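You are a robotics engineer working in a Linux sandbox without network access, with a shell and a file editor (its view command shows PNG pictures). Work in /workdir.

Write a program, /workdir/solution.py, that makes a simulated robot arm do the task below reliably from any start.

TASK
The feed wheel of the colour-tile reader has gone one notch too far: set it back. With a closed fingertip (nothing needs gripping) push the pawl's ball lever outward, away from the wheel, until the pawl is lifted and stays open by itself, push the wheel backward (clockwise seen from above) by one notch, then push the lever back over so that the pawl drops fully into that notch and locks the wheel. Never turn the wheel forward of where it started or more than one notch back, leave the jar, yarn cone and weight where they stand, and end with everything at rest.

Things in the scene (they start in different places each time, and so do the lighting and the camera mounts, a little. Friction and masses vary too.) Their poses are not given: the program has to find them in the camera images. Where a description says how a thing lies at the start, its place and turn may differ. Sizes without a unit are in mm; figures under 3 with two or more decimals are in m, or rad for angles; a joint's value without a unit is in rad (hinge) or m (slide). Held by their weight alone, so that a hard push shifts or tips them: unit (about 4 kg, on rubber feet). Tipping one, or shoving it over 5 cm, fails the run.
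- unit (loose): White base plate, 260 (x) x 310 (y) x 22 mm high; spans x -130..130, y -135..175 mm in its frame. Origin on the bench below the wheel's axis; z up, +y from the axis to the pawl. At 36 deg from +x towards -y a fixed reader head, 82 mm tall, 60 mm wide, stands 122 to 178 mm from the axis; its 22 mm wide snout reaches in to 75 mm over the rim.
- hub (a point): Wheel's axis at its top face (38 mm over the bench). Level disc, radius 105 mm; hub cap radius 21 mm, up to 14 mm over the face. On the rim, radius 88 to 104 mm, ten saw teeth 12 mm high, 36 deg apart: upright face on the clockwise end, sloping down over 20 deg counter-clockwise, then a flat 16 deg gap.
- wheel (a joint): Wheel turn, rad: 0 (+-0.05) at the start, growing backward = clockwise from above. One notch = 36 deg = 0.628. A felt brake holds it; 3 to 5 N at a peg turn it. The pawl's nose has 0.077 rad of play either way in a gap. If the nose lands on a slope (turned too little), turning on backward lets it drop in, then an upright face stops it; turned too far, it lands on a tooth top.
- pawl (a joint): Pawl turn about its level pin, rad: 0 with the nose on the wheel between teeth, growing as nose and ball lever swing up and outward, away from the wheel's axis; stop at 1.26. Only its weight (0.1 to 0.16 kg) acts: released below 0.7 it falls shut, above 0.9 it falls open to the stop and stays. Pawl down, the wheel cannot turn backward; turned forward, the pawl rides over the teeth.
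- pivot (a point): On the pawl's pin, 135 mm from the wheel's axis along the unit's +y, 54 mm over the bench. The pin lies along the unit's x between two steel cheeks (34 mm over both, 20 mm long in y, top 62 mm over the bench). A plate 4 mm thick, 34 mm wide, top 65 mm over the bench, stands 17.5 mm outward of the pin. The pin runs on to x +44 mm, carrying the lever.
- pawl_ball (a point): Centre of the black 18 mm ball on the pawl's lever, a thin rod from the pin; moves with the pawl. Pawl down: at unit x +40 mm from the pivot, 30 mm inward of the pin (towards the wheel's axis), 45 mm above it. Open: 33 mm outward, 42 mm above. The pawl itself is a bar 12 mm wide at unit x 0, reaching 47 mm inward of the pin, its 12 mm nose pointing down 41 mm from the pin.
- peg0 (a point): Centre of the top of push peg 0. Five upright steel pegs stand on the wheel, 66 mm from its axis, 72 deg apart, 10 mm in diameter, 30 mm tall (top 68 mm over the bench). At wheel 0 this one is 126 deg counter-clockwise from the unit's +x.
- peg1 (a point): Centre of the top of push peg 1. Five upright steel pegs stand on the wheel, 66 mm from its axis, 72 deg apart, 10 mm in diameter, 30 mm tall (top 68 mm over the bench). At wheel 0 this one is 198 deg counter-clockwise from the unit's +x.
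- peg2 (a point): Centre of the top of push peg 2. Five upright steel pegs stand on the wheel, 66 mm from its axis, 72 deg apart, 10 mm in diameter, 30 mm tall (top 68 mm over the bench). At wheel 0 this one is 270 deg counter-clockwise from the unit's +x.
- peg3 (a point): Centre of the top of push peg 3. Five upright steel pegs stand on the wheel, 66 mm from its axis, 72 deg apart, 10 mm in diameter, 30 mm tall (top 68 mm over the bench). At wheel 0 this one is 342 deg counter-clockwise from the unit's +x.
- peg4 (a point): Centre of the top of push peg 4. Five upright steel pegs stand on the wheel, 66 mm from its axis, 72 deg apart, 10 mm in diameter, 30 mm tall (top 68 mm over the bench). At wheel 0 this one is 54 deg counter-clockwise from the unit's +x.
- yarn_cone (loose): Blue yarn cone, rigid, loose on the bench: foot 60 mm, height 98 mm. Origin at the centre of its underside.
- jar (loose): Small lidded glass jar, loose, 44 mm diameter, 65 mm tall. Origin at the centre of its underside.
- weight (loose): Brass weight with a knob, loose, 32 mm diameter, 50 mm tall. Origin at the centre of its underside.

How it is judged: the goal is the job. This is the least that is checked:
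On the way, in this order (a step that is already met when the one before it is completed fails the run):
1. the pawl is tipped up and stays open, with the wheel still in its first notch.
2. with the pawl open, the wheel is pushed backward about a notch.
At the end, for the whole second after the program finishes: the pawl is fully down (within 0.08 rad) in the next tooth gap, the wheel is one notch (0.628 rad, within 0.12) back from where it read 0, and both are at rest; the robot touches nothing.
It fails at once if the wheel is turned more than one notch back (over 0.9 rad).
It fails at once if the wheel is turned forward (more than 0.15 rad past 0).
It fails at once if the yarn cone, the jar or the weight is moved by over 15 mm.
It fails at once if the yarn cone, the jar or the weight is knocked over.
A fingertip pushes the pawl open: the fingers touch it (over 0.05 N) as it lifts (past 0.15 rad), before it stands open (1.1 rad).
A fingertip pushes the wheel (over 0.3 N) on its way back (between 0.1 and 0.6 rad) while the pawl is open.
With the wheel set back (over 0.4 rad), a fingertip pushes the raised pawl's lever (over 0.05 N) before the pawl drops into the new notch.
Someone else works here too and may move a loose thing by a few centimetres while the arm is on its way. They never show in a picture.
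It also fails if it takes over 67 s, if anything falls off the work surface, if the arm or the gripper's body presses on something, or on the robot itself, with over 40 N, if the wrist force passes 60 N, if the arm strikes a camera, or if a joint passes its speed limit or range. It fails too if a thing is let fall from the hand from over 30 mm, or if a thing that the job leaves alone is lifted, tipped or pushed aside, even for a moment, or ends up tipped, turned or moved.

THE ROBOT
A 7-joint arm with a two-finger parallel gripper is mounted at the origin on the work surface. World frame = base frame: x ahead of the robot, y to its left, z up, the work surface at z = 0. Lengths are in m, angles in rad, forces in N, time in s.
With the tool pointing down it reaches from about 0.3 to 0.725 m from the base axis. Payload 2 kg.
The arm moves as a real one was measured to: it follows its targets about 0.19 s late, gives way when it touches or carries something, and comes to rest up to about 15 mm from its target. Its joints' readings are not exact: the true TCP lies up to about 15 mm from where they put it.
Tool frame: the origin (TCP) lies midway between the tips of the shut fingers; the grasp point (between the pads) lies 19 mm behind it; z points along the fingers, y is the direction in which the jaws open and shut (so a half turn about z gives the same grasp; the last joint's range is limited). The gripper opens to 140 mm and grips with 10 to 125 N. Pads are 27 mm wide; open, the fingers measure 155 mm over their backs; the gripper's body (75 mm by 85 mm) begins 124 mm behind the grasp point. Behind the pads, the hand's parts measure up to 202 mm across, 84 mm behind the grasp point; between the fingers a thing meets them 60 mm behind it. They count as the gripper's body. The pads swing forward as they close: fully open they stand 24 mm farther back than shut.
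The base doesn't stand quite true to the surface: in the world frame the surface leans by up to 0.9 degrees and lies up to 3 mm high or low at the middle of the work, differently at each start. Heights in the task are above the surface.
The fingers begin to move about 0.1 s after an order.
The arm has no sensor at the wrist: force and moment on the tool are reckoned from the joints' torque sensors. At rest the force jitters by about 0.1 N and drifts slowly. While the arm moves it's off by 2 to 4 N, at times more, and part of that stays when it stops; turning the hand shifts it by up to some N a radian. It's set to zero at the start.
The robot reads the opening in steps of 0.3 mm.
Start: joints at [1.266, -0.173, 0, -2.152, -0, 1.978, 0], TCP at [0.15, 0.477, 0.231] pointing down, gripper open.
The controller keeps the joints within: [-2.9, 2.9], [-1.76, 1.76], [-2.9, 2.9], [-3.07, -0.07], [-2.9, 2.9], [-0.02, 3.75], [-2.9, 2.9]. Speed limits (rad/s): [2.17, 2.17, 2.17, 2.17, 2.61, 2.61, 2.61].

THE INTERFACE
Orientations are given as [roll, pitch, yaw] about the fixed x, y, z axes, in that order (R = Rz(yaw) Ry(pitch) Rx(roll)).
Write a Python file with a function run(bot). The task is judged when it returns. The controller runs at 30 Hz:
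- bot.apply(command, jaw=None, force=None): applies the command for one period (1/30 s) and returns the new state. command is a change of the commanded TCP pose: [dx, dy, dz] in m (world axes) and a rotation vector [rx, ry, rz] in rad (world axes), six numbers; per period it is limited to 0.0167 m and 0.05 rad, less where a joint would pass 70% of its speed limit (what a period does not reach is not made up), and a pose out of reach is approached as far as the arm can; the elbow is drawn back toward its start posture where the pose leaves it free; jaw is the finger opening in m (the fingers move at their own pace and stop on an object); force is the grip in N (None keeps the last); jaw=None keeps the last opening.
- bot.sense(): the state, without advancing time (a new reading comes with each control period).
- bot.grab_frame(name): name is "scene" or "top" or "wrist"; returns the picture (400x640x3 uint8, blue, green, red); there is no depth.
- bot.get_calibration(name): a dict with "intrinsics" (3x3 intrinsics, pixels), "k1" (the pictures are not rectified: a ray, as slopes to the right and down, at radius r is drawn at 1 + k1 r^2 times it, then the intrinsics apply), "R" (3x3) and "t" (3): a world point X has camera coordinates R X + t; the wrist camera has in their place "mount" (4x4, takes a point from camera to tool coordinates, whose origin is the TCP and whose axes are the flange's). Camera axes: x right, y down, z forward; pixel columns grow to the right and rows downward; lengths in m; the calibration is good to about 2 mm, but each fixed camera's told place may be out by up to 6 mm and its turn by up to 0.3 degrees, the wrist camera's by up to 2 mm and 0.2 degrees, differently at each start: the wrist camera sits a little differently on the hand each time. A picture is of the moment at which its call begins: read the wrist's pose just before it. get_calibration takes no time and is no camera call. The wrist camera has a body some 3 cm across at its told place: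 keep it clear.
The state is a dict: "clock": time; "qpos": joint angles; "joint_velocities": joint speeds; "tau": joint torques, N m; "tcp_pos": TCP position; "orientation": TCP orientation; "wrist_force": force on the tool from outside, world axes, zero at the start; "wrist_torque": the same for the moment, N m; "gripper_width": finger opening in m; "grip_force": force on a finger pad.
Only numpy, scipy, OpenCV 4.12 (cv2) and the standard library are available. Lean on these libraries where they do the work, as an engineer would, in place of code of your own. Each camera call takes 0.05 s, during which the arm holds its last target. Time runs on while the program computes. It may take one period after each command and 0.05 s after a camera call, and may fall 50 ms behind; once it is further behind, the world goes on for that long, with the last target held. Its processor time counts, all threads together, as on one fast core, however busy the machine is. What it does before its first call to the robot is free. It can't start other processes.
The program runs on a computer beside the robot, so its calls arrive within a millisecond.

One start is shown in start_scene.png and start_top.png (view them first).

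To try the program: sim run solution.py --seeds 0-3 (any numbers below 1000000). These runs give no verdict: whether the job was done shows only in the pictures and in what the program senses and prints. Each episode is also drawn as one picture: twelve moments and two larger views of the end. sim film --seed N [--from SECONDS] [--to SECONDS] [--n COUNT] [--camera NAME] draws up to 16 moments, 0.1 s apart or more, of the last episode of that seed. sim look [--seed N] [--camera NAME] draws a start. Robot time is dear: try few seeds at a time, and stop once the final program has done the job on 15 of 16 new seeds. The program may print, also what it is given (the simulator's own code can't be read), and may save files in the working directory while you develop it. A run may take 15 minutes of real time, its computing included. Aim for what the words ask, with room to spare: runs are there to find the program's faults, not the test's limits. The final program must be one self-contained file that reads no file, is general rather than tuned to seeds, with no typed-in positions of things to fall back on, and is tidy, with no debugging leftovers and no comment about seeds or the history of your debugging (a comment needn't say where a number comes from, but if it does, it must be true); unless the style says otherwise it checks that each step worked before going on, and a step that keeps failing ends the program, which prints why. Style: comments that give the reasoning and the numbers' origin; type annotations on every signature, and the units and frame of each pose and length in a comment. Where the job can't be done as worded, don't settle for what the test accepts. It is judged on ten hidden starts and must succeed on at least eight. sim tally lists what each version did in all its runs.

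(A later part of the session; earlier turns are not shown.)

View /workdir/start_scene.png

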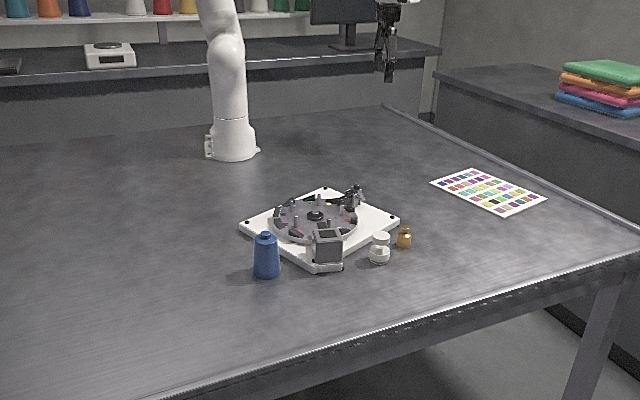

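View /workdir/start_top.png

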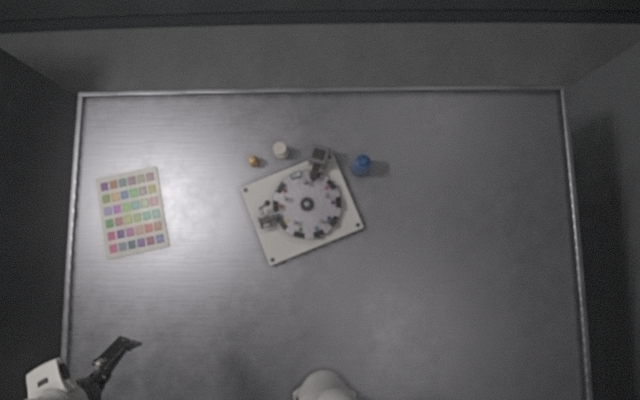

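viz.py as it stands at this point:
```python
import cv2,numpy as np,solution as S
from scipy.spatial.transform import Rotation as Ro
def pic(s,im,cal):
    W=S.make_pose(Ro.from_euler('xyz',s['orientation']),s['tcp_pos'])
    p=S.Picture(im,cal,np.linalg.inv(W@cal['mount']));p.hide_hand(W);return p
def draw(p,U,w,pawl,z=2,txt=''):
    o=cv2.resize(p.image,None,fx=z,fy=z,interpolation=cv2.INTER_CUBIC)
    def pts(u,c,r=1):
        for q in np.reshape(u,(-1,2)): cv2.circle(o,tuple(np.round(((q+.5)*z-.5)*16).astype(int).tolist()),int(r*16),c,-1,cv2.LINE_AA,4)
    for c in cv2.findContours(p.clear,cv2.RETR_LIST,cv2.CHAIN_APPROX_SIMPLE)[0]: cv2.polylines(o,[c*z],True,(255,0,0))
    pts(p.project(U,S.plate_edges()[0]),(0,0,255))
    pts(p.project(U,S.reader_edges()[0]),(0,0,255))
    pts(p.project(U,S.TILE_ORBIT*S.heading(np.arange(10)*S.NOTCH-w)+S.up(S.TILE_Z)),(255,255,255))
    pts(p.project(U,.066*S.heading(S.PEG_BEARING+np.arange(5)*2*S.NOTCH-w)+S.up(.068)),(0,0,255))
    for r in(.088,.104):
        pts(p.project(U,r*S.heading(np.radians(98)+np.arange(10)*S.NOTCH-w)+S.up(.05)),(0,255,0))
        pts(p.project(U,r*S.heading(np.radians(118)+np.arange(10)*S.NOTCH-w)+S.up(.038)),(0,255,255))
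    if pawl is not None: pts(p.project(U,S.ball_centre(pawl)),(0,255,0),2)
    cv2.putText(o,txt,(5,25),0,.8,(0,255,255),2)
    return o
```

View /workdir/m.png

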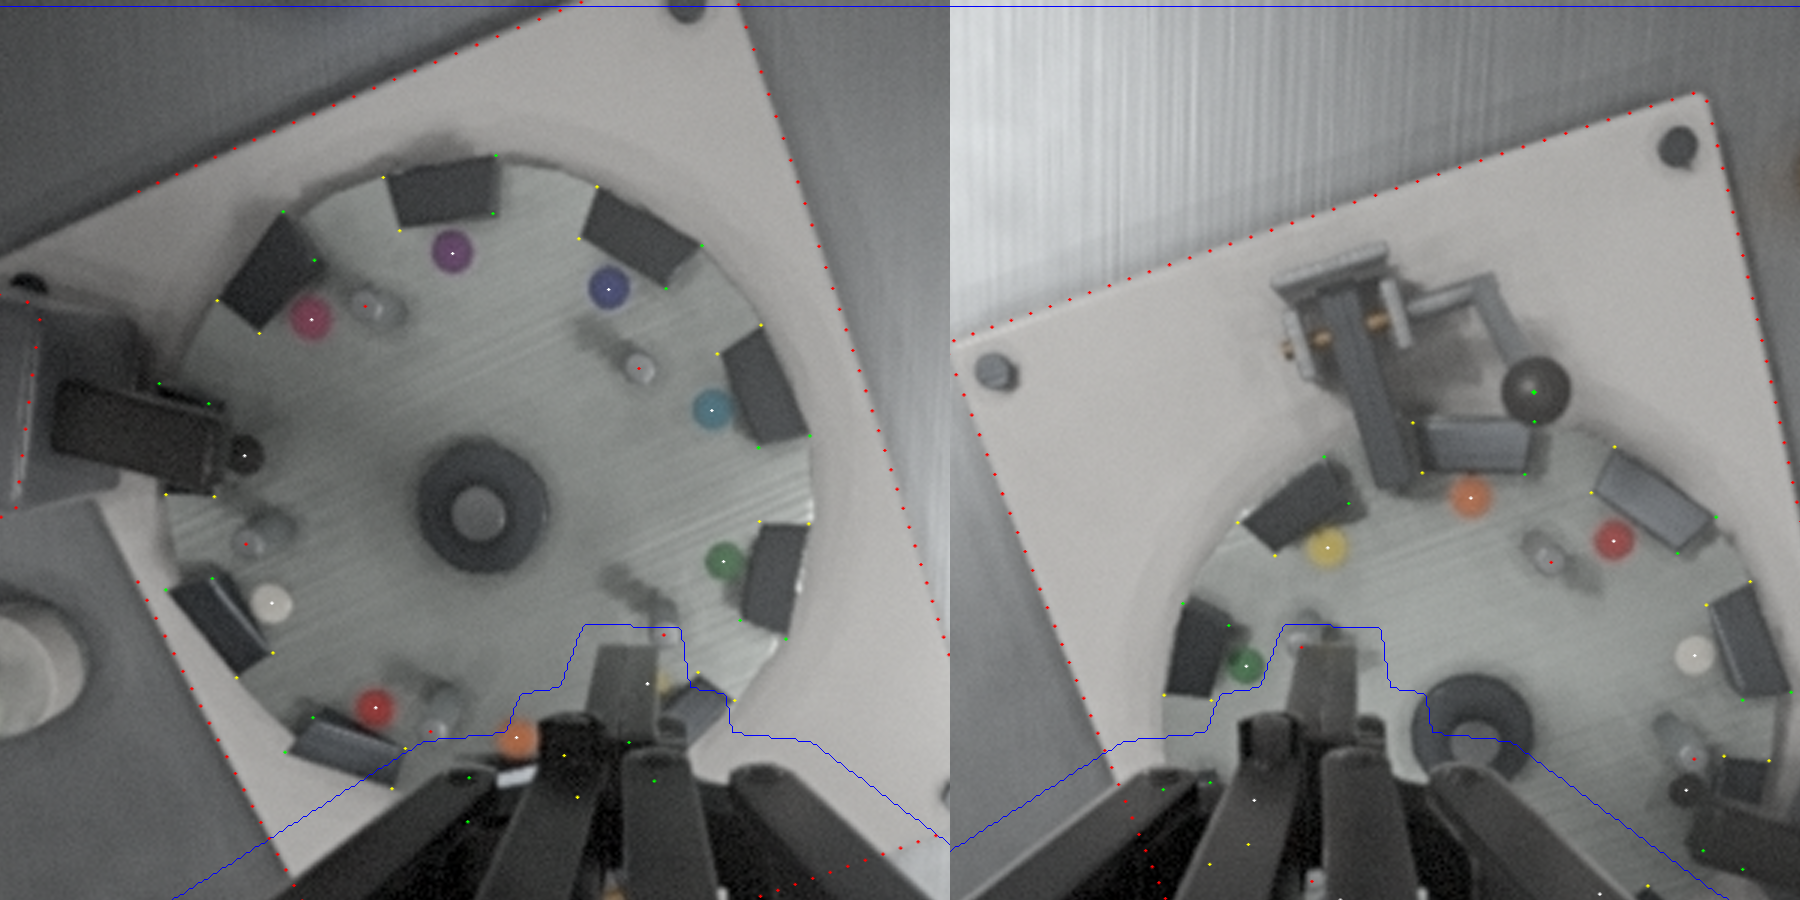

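```bash
cd /workdir; cat > rec_tail.py <<'E'

import pickle as _pk, os as _os, time as _tm
_run=run
_LOG={'states':[],'shots':[],'looks':[],'moves':[]}
class _Bot:
    def __init__(s,b): s.b=b
    def sense(s): return s.b.sense()
    def get_calibration(s,n): return s.b.get_calibration(n)
    def apply(s,c,jaw=None,force=None):
        st=s.b.apply(c,jaw=jaw,force=force);_LOG['states'].append((np.array(c),st));return st
    def grab_frame(s,n):
        st=s.b.sense();im=s.b.grab_frame(n);_LOG['shots'].append((n,st,im,s.b.get_calibration(n)));return im
_look=Job.look
def _l(self,e=None):
    prior=(self.world_from_unit.copy(),self.wheel if e is None else e)
    _look(self,e);t=self.tip();U=self.world_from_unit
    _LOG['looks'].append((len(_LOG['shots'])-1,U.copy(),self.wheel,self.pawl,prior))
    print(f"   {self.arm.bot.sense()['clock']:.1f} tip {np.round(t*1000,1)} unit {np.round(U[:3,3]*1000,1)} {np.round(Rotation.from_matrix(U[:3,:3]).as_euler('xyz'),3)} w {self.wheel:.3f} p {self.pawl if self.pawl is None else round(self.pawl,3)}")
Job.look=_l
_mv=Arm.move
def _m(self,path,*a,**k):
    i=len(_LOG['states']);r=_mv(self,path,*a,**k);_LOG['moves'].append((i,len(_LOG['states']),np.reshape(path,(-1,3))[-1],r));return r
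Arm.move=_m
def run(bot):
    np.set_printoptions(suppress=True)
    try: _run(_Bot(bot))
    finally:
        k=_LOG['shots'][0][3]['t'];n='data/run_%d.pkl'%(int(abs(k.sum())*1e7)%100000);print(n);_pk.dump(_LOG,open(n,'wb'))
E
cat solution.py rec_tail.py > dev.py; sim run dev.py --seeds 1
```

```text
seed 1: ran (42.36 s, 1.27 s of it while the program computed)
  peaks (forces smoothed over 0.04 s; joint_speed as a share of its limit): {'wrist_N': 2.42, 'joint_speed': 0.35}
  printed:
       4.2 tip [ 53.6  69.4 194.9] unit [507.6 101.    7. ] [-0.027 -0.008  0.352] w -0.035 p -0.007
     4.2 s  unit found: wheel -0.035 rad, pawl -0.007 rad
       5.6 tip [ 38.8  77.5 139.9] unit [506.8 103.6   7.6] [-0.024 -0.008  0.355] w -0.038 p -0.005
       7.6 tip [44.5 77.2 88.1] unit [505.8 105.6   7.6] [-0.023 -0.008  0.359] w -0.036 p -0.005
       9.9 tip [ 39.2  82.7 139.5] unit [507.  103.7   7.8] [-0.024 -0.009  0.356] w -0.037 p -0.007
       11.9 tip [43.7 76.7 88. ] unit [505.8 105.7   7.5] [-0.025 -0.009  0.359] w -0.037 p -0.007
       17.5 tip [ 61.3  79.  139. ] unit [507.1 103.5   7.5] [-0.025 -0.009  0.356] w -0.036 p 1.25
    17.5 s  lever pushed outward: wheel -0.036 rad, pawl 1.250 rad
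       19.1 tip [ 20.5  72.2 141.8] unit [506.9 104.4   6.9] [-0.025 -0.005  0.347] w -0.045 p None
       21.5 tip [26.3 68.8 53. ] unit [504.9 108.1   7.1] [-0.019 -0.007  0.349] w -0.049 p None
       24.2 tip [ 26.1  75.6 139.9] unit [506.9 104.6   7. ] [-0.024 -0.005  0.348] w -0.045 p None
       26.7 tip [26.1 69.  53.2] unit [504.9 108.    7.1] [-0.02  -0.008  0.349] w -0.049 p None
       29.5 tip [ 24.7  75.5 140.2] unit [506.9 104.4   7. ] [-0.024 -0.006  0.347] w -0.046 p None
       31.9 tip [26.2 68.9 53.2] unit [504.9 108.    7.1] [-0.02  -0.007  0.349] w -0.049 p None
       34.8 tip [ 25.1  75.7 140.2] unit [506.9 104.5   7. ] [-0.024 -0.005  0.346] w -0.046 p None
       37.3 tip [26.3 68.9 53.3] unit [504.9 107.9   7. ] [-0.02  -0.008  0.349] w -0.048 p None
    stopped: the fingertip can't be set down beside what it is to push
    data/run_10583.pkl
seed 1 drawn, picture: /workdir/pics/film_2_1.png
1 run
```

```bash
cd /workdir; cat > an.py <<'E'
from viz import *
import pickle,sys
np.set_printoptions(precision=1,suppress=True,linewidth=170)
L=pickle.load(open(sys.argv[1],'rb'));st=L['states']
for i,j,g,r in L['moves']:
    P=np.array([s['tcp_pos'] for _,s in st[i:j]]);F=np.array([s['wrist_force'] for _,s in st[i:j]])
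    print(f"{st[i][1]['clock']:.1f} {(j-i)/30:.1f}s",(g-P[0])*1e3,'err',(P[-1]-g)*1e3,'dF',np.linalg.norm(F-F[0],axis=1).max().round(1),r)
prev=None
for k,U,w,pw,_ in L['looks']:
    p=np.array(L['shots'][k][1]['tcp_pos']);tip=S.transform(np.linalg.inv(U),p)
    if prev:
        p0,t0,U0=prev;Rz=Ro.from_euler('z',np.arctan2(U0[1,0],U0[0,0])).as_matrix()
        print((tip-t0)*1e3,'tilted',(tip-t0-U0[:3,:3].T@(p-p0))*1e3,'level',(tip-t0-Rz.T@(p-p0))*1e3)
    prev=p,tip,U
if len(sys.argv)>2:
    o=[]
    for n in map(int,sys.argv[2:]):
        k,U,w,pw,_=L['looks'][n];_,s,im,c=L['shots'][k];o.append(draw(pic(s,im,c),U,w,pw,2,f"{s['clock']:.1f}")[:640,200:1100])
    if len(o)%2:o.append(o[0]*0)
    cv2.imwrite('m.png',np.vstack([np.hstack(o[i:i+2]) for i in range(0,len(o),2)]))
E
python3 an.py data/run_10583.pkl 2 5 6 7
```

View /workdir/m.png

```text
0.7 3.3s [ 380.5 -289.3  -31.4] err [3.  2.1 1.6] dF 3.2 True
4.2 1.4s [-15.    3.3 -55.2] err [-1.6  0.4  0.9] dF 3.7 True
5.7 1.9s [  1.4   1.  -52.2] err [3.5 1.7 0.2] dF 3.0 True
7.7 1.6s [-0.8  1.  51.9] err [-4.3 -1.6 -0.1] dF 2.6 True
9.2 0.6s [-0.6  1.9  0. ] err [-0.7  1.3 -0.3] dF 0.8 True
10.0 1.9s [  2.8  -3.9 -51.7] err [ 2.7  1.1 -0. ] dF 2.6 True
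12.0 3.0s [-26.7  60.4   1.7] err [-0.5  0.8 -0.5] dF 4.4 True
14.9 1.3s [-0.9  1.  49.1] err [-2.6 -1.8  1. ] dF 3.5 True
16.2 1.2s [ 45.6 -55.3   0.8] err [ 1.2  2.  -1.3] dF 4.1 True
17.6 1.5s [-32.  -18.8   0.9] err [-3.2 -0.8  1.1] dF 3.1 True
19.1 2.4s [  5.    0.  -85.8] err [ 0.4  0.3 -2.5] dF 3.3 True
21.6 1.9s [-1.2  1.3 86.9] err [-4.8 -1.8 -0.6] dF 4.2 True
23.5 0.7s [2.2 4.9 0.6] err [ 2.3  0.4 -0.7] dF 2.9 True
24.3 2.4s [  0.9  -5.  -83.8] err [ 0.3  0.1 -2.3] dF 2.6 True
26.8 2.0s [-1.2  1.4 86.7] err [-4.8 -2.  -0.7] dF 3.2 True
28.7 0.7s [2.5 5.  0.7] err [ 1.2 -0.3 -0.2] dF 1.6 True
29.5 2.4s [  2.2  -4.4 -84.1] err [ 0.4  0.2 -2.2] dF 2.3 True
32.0 2.0s [-1.2  1.4 86.7] err [-4.7 -2.1 -0.7] dF 3.2 True
33.9 0.8s [2.2 5.1 0.7] err [ 1.4  0.1 -0.4] dF 1.4 True
34.8 2.4s [  1.9  -4.8 -84.1] err [ 0.4  0.2 -2.2] dF 2.4 True
37.3 1.9s [-1.3  1.4 86.7] err [-4.7 -2.2 -0.6] dF 3.4 True
39.2 1.4s [ 0.  -0.  54.9] err [-2.3 -1.   0.8] dF 3.7 True
[-17.9   8.3 -56.1] tilted [ 0.1 -2.4 -1. ] level [-0.3 -0.9 -0.5]
[  5.7  -0.5 -52. ] tilted [ 0.6 -2.4 -0. ] level [ 0.2 -1.1 -0. ]
[-5.3  5.7 51.6] tilted [-0.6  2.3 -0.1] level [-0.2  1.  -0. ]
[  4.5  -6.2 -51.7] tilted [ 0.7 -2.5  0.2] level [ 0.3 -1.3  0.1]
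[17.6  2.3 51. ] tilted [-0.6  2.6  0.2] level [-0.1  1.4  0. ]
[-41.1  -6.7   2.8] tilted [-1.4 -0.6  0.5] level [-1.4 -0.7  0.7]
[  6.   -3.5 -88.9] tilted [ 0.8 -3.9 -0.7] level [ 0.4 -1.8 -0.7]
[-0.   6.7 87.1] tilted [-1.   3.4  0.6] level [-0.4  1.7  0.7]
[ -0.1  -6.5 -86.6] tilted [ 0.9 -3.7 -0.5] level [ 0.4 -1.6 -0.6]
[-1.3  6.4 87. ] tilted [-1.1  3.5  0.5] level [-0.5  1.8  0.6]
[  1.4  -6.5 -87. ] tilted [ 0.9 -3.8 -0.5] level [ 0.4 -1.8 -0.6]
[-1.1  6.7 86.9] tilted [-1.1  3.4  0.5] level [-0.5  1.7  0.6]
[  1.2  -6.7 -86.8] tilted [ 1.  -3.8 -0.4] level [ 0.6 -1.7 -0.5]
```

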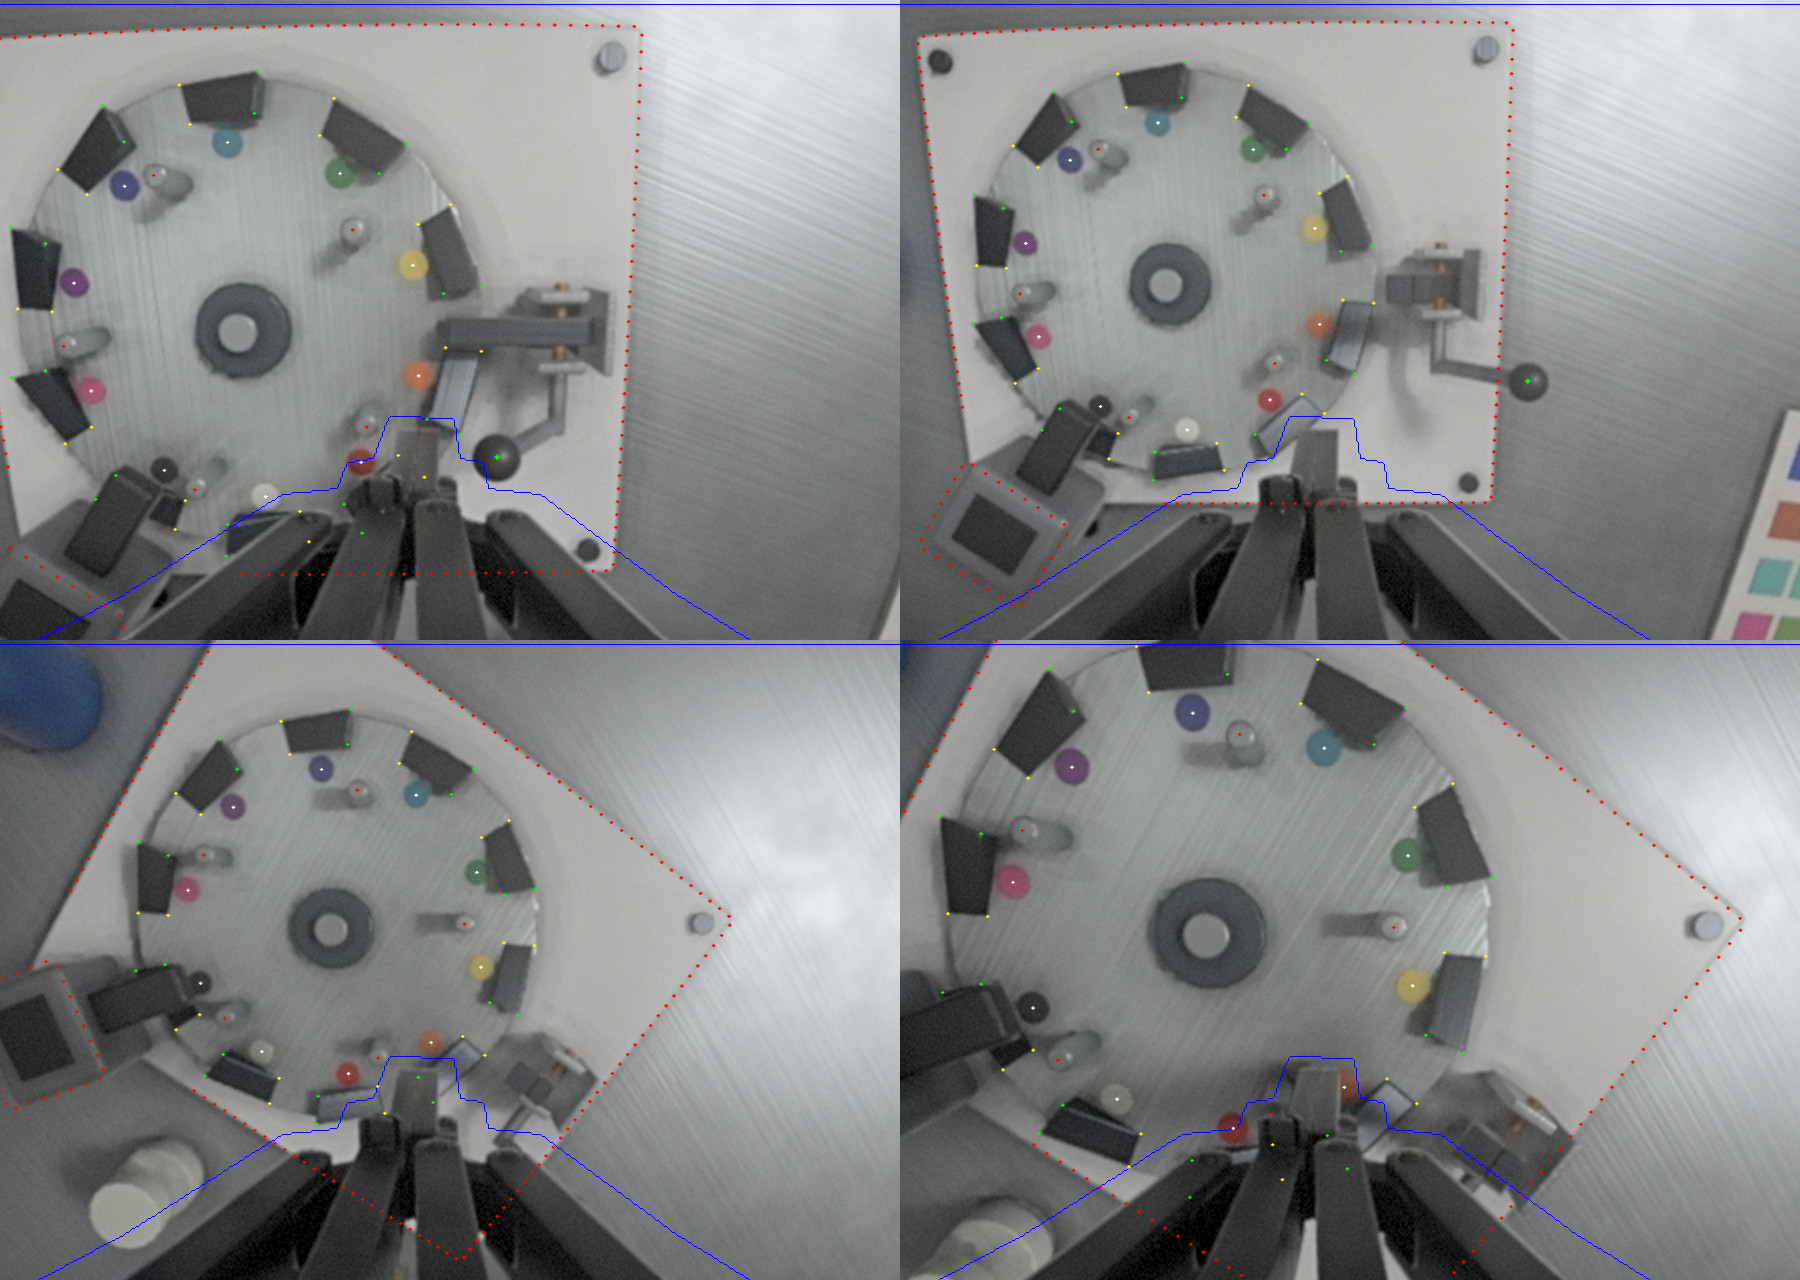

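```bash
cd /workdir; cat > tr.py <<'E'
import pickle,sys,numpy as np
from scipy.spatial.transform import Rotation as Ro
np.set_printoptions(precision=1,suppress=True,linewidth=170)
L=pickle.load(open(sys.argv[1],'rb'));st=L['states']
C=np.cumsum([c[:3] for c,_ in st],axis=0)+L['shots'][0][1]['tcp_pos']
for n in map(int,sys.argv[2:]):
    i,j,g,r=L['moves'][n];print('move',n)
    for k in list(range(i,j,4))+[j-1]:
        s=st[k][1];print(f"{s['clock']:.2f}",'cmd',(C[k]-g)*1e3,'pos',(s['tcp_pos']-g)*1e3,'q',(s['qpos']-st[i][1]['qpos'])*1e3,'F',s['wrist_force'])
E
python3 tr.py data/run_10583.pkl 2 3 6 10
```

```text
move 2
5.66 cmd [ 4.8 -0.8 53.8] pos [-1.4 -1.  52.2] q [0. 0. 0. 0. 0. 0. 0.] F [-3.   0.2  0.7]
5.79 cmd [ 4.9 -0.3 47.7] pos [-1.3 -1.3 52.1] q [-3.7  0.2  3.1  0.  -0.  -0.  -0. ] F [-2.9 -0.1  0.9]
5.92 cmd [ 5.5  0.6 35. ] pos [-1.7 -1.4 50.1] q [-8.3  3.8  7.8 -0.  -0.   0.9 -0. ] F [-3.5  0.9  1.3]
6.06 cmd [ 5.8  1.1 17.9] pos [ 0.3 -0.6 43.5] q [-13.4  18.2  13.6  -0.1  -0.   15.1   0. ] F [-1.5  0.2  1.7]
6.19 cmd [4.7 0.9 2.6] pos [ 3.   0.4 29.5] q [-18.4  43.5  19.6  -6.5   0.   47.   -0. ] F [-2.7  0.7  0.7]
6.33 cmd [ 3.4  0.7 -4.5] pos [ 3.2  0.  11.4] q [-23.6  71.3  25.1 -20.7  -0.   85.6  -0. ] F [-2.4  1.1  0.1]
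6.46 cmd [ 2.8  1.  -3.2] pos [ 1.8 -0.7 -2.6] q [-28.3  91.9  30.2 -32.1  -0.  112.4  -0. ] F [-1.6  0.6 -0.7]
6.59 cmd [ 2.6  1.3 -0.4] pos [ 1.  -0.7 -6.6] q [-32.4  98.2  34.9 -34.5  -0.  118.4  -0. ] F [-0.7  0.5 -0.1]
6.72 cmd [2.3 1.3 1.8] pos [ 1.  -0.1 -6.5] q [-35.9  98.1  39.2 -34.5  -0.  119.   -0. ] F [-0.7  0.5  0.7]
6.86 cmd [1.9 1.2 3.8] pos [ 1.1  0.4 -5.9] q [-39.4  97.   43.1 -34.5  -0.  119.   -0. ] F [-0.6  1.1  0.2]
6.99 cmd [1.4 0.9 5.3] pos [ 1.7  0.9 -4.3] q [-43.   94.   46.9 -34.5  -0.  119.   -0. ] F [-0.2  0.8  0.3]
7.12 cmd [0.5 0.4 6. ] pos [ 2.5  1.3 -2.4] q [-46.6  90.5  50.4 -34.5  -0.  119.1  -0. ] F [-1.6 -0.3  0.1]
7.26 cmd [-0.5 -0.1  6.2] pos [ 3.   1.6 -0.9] q [-50.1  87.7  53.7 -34.5  -0.  119.   -0. ] F [-2.2 -0.3 -0.5]
7.39 cmd [-1.7 -0.7  6.1] pos [ 3.4  1.7 -0.1] q [-53.5  86.2  56.9 -34.5  -0.  119.   -0. ] F [-2.5 -0.6 -0.1]
7.53 cmd [-2.9 -1.3  6. ] pos [3.5 1.7 0.2] q [-56.7  85.6  59.9 -34.5  -0.  119.    0. ] F [-3.  -0.2 -0.3]
7.53 cmd [-2.9 -1.3  6. ] pos [3.5 1.7 0.2] q [-56.7  85.6  59.9 -34.5  -0.  119.    0. ] F [-3.  -0.2 -0.3]
move 3
7.66 cmd [ -5.7  -4.  -45.6] pos [  0.8  -1.  -51.9] q [0. 0. 0. 0. 0. 0. 0.] F [-2.9 -0.3 -0.1]
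7.79 cmd [ -5.8  -3.7 -31.6] pos [  0.8  -1.  -51.6] q [-1.6 -0.8  1.5 -0.2  0.   0.  -0. ] F [-2.4 -0.3 -0.4]
7.92 cmd [-6.4 -3.4 -8.2] pos [  0.8  -0.4 -46.9] q [ -3.4 -10.1   3.9  -0.2   0.   -5.9  -0. ] F [-2.3 -0.7 -1.9]
8.06 cmd [-5.9 -3.2 10.5] pos [ -1.8  -0.2 -31.5] q [ -5.  -37.5   6.8   8.1   0.  -42.6   0. ] F [-2.6  1.3 -1.6]
8.19 cmd [-4.9 -3.5 14. ] pos [-2.   0.8 -8. ] q [ -6.9 -71.9   9.6  28.3   0.  -92.3   0. ] F [-1.6  1.  -0.1]
8.32 cmd [-4.6 -4.  10.7] pos [-1.4  1.1  7.8] q [  -9.6  -95.8   11.7   39.7   -0.  -119.4    0. ] F [-1.6 -0.2  1.1]
8.46 cmd [-4.2 -4.1  6.2] pos [-1.4  0.4 10.3] q [ -12.7 -100.6   13.5   40.1    0.  -123.     0. ] F [-2.6  0.2 -0.4]
8.59 cmd [-3.6 -3.9  3.3] pos [-1.7 -0.4  8.3] q [ -15.6  -97.1   15.4   40.     0.  -122.9    0. ] F [-2.3  0.4  0.5]
8.72 cmd [-2.7 -3.5  1.6] pos [-2.6 -1.   5.3] q [ -18.   -91.6   17.4   40.     0.  -122.9   -0. ] F [-2.2  0.5  0.3]
8.86 cmd [-1.5 -3.   0.9] pos [-3.4 -1.3  2.6] q [ -20.   -86.7   19.5   40.     0.  -122.9    0. ] F [-2.4  0.6  1.6]
8.99 cmd [-0.1 -2.5  0.8] pos [-4.  -1.5  0.9] q [ -21.8  -83.6   21.4   40.     0.  -122.9    0. ] F [-2.3  0.9  0.5]
9.12 cmd [ 1.3 -2.   0.9] pos [-4.2 -1.5  0.1] q [ -23.7  -82.2   23.3   40.     0.  -122.9   -0. ] F [-2.2  0.1  0.7]
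9.19 cmd [ 2.  -1.8  0.9] pos [-4.3 -1.6 -0.1] q [ -24.6  -81.9   24.1   40.     0.  -123.     0. ] F [-1.9 -0.   1.1]
move 6
11.97 cmd [ 24.2 -65.4   4.8] pos [ 26.7 -60.4  -1.7] q [0. 0. 0. 0. 0. 0. 0.] F [-1.8 -0.7 -1.2]
12.11 cmd [ 23.4 -64.5   4.7] pos [ 26.7 -60.4  -1.6] q [-0.3 -0.1  0.3  0.   0.  -0.   0. ] F [-1.8 -1.  -1.2]
12.24 cmd [ 21.7 -62.4   4.6] pos [ 26.5 -59.9  -1.6] q [-0.4 -0.1  1.3  0.  -0.  -0.   0. ] F [-1.7 -0.7 -0.8]
12.38 cmd [ 18.8 -59.2   4.3] pos [ 25.9 -58.2  -1.6] q [-0.4 -0.2  4.3  0.   0.  -0.   1.6] F [-2.1 -1.2 -0.4]
12.51 cmd [ 15.1 -55.    4.5] pos [ 24.7 -55.3  -1.6] q [-0.3 -0.5 10.  -0.3 -0.3 -0.   7.3] F [-1.8 -0.3  1.5]
12.64 cmd [ 12.1 -49.7   7.2] pos [ 22.1 -51.5  -1.6] q [-0.4 -2.6 18.  -3.2 -1.1 -0.  15.9] F [-2.1  0.6  1. ]
12.78 cmd [  8.9 -43.4  10. ] pos [ 20.5 -47.8  -0. ] q [-0.4 -7.2 26.2 -5.3 -4.7 -0.  26.4] F [-2.9 -1.3  0.7]
12.91 cmd [  5.  -35.5  11.9] pos [ 19.1 -43.9   3. ] q [  1.  -14.4  32.9  -7.3  -7.2  -1.3  36.9] F [-0.9 -2.2  0.1]
13.04 cmd [  1.  -27.3  12.1] pos [ 16.8 -37.4   6.7] q [  7.4 -21.8  39.5  -7.4  -8.7  -5.   51.1] F [-1.  -2.   1.6]
13.18 cmd [ -2.5 -20.5  10.9] pos [ 12.8 -27.5   8.6] q [ 18.1 -25.7  47.7  -7.6  -8.7  -6.5  69.2] F [-2.  -1.3  0.9]
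13.31 cmd [ -4.5 -15.6   9.3] pos [  7.2 -18.1   7.7] q [ 30.2 -25.8  55.1  -9.7  -8.7  -6.6  87.4] F [-1.2  0.3  0.4]
13.44 cmd [ -5.1 -11.7   7.6] pos [  2.1 -11.9   6.2] q [ 39.6 -25.8  59.7 -13.2  -8.7  -6.6 100.8] F [-1.2  0.5  0.3]
13.57 cmd [-4.9 -8.   5.8] pos [-0.8 -8.6  5.3] q [ 45.4 -25.8  61.6 -15.2  -8.7  -6.6 109. ] F [-1.4 -0.2 -0. ]
13.71 cmd [-4.5 -4.8  3.5] pos [-2.2 -6.3  5.1] q [ 49.5 -25.8  62.3 -15.7  -8.7  -6.6 114.6] F [-1.2  0.3 -0.2]
13.84 cmd [-3.7 -2.6  1.5] pos [-3.4 -4.3  4.8] q [ 53.5 -25.1  62.6 -15.7  -8.7  -6.6 119.6] F [-1.2  0.4 -0.9]
13.97 cmd [-2.1 -1.6  0.3] pos [-4.9 -2.8  3.1] q [ 57.1 -22.2  62.6 -15.6  -8.7  -6.6 123.4] F [-1.5  0.7 -0.1]
14.11 cmd [ 0.1 -0.8 -0. ] pos [-6.2 -2.4  1. ] q [ 58.9 -18.2  62.6 -15.7  -8.7  -6.6 125.2] F [-1.4  0.3  0.5]
14.24 cmd [2.4 0.  0.4] pos [-6.9 -2.6 -0.7] q [ 59.  -15.2  62.6 -15.6  -8.7  -6.6 125.4] F [-1.1  1.   0.6]
14.38 cmd [4.7 0.9 0.8] pos [-6.3 -2.3 -1. ] q [ 59.  -12.7  62.6 -13.3  -8.7  -6.6 125.4] F [-2.4  0.5  0.1]
14.51 cmd [6.  1.2 1. ] pos [-4.1 -1.1 -0.4] q [ 59.   -9.   62.6  -7.   -8.7  -6.5 125.3] F [-2.5  0.5 -0.5]
14.64 cmd [6.5 1.1 0.9] pos [-1.9  0.1  0.1] q [ 59.   -4.8  62.6  -0.7  -8.7  -6.5 125.3] F [-2.5  1.   0.1]
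14.78 cmd [6.7 0.8 0.9] pos [-0.9  0.7 -0.1] q [ 59.   -1.5  62.6   3.1  -8.7  -6.5 125.3] F [-2.3  0.5 -0.2]
14.91 cmd [6.8 0.5 1.1] pos [-0.5  0.8 -0.5] q [ 59.    0.2  62.5   4.5  -8.7  -6.6 125.3] F [-2.7  0.9  0. ]
14.91 cmd [6.8 0.5 1.1] pos [-0.5  0.8 -0.5] q [ 59.    0.2  62.5   4.5  -8.7  -6.6 125.3] F [-2.7  0.9  0. ]
move 10
19.12 cmd [-4.1 -2.8 87.6] pos [-5.  -0.  85.8] q [0. 0. 0. 0. 0. 0. 0.] F [ 0.4 -1.  -0.1]
19.25 cmd [-3.8 -2.7 84. ] pos [-4.8 -0.1 85.8] q [-0.7 -0.   0.4 -0.   0.   0.5 -0.7] F [ 0.5 -1.2  0.5]
19.38 cmd [-3.1 -2.4 75.5] pos [-4.6 -0.1 84.9] q [-1.5  0.   1.1 -2.8  0.   5.3 -0.8] F [ 1.1 -0.7  0.2]
19.52 cmd [-1.7 -2.1 62.2] pos [-4.8 -0.1 80.9] q [ -2.4   1.3   1.8 -13.2   0.   20.3  -0.7] F [-0.  -0.7  1.2]
19.65 cmd [ 0.3 -1.6 46.1] pos [-4.6 -0.1 71.4] q [ -3.4  11.8   2.4 -27.6   0.   47.8  -0.7] F [-1.3  0.6  2. ]
19.78 cmd [ 1.8 -1.4 29.9] pos [-3.5 -0.  56.6] q [ -4.6  34.3   2.7 -41.6   0.   85.   -0.8] F [-0.6 -0.8  1.2]
19.92 cmd [ 2.7 -1.4 15.9] pos [-2.2  0.1 39.4] q [ -5.8  64.3   2.9 -52.9  -0.  125.2  -0.7] F [-0.2  0.2  1.3]
20.05 cmd [ 3.  -1.5  5.4] pos [-1.2 -0.  23. ] q [ -7.   94.3   3.  -61.5   0.  162.   -0.7] F [-1.3 -0.3 -0.3]
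20.18 cmd [ 3.2 -1.6 -0.9] pos [-0.5 -0.1  9.9] q [ -7.9 119.2   3.3 -67.1   0.  190.8  -0.8] F [-0.3 -0.1  0.6]
20.32 cmd [ 3.2 -1.6 -2.5] pos [-0.1 -0.1  1.4] q [ -8.6 136.3   3.5 -69.7  -0.  209.3  -0.7] F [-0.4  0.2 -1.1]
20.45 cmd [ 3.1 -1.6 -1.6] pos [ 0.2 -0.  -2.4] q [ -9.  144.5   3.9 -70.    0.  217.   -0.7] F [ 0.3  0.4 -0.7]
20.58 cmd [ 3.  -1.6 -0.6] pos [ 0.4  0.1 -2.7] q [ -9.3 145.2   4.4 -70.   -0.  218.1  -0.8] F [ 0.2 -0.2  0.1]
20.72 cmd [ 2.9 -1.7  0.3] pos [ 0.3  0.2 -2.7] q [ -9.6 145.2   4.8 -70.   -0.  218.1  -0.8] F [ 0.1 -0.5  0.4]
20.85 cmd [ 2.8 -1.8  1.2] pos [ 0.3  0.3 -2.7] q [-10.  145.2   5.2 -70.    0.  218.1  -0.8] F [-0.  -0.6  0.5]
20.98 cmd [ 2.7 -1.9  2.1] pos [ 0.3  0.2 -2.7] q [-10.4 145.2   5.5 -70.    0.  218.1  -0.7] F [ 0.1 -0.6  0.5]
21.12 cmd [ 2.5 -1.9  3. ] pos [ 0.4  0.2 -2.7] q [-10.8 145.2   5.8 -70.    0.  218.1  -0.8] F [ 0.1 -0.8  0.3]
21.25 cmd [ 2.4 -2.   3.9] pos [ 0.4  0.2 -2.7] q [-11.2 145.2   6.2 -70.   -0.  218.1  -0.8] F [ 0.3 -0.8  0.3]
21.38 cmd [ 2.3 -2.1  4.8] pos [ 0.3  0.2 -2.7] q [-11.5 145.2   6.5 -70.   -0.  218.1  -0.8] F [ 0.2 -0.8  0.3]
21.48 cmd [ 2.2 -2.1  5.5] pos [ 0.4  0.3 -2.5] q [-11.7 144.8   6.8 -70.    0.  218.1  -0.8] F [-0.2 -0.5  0.4]
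```

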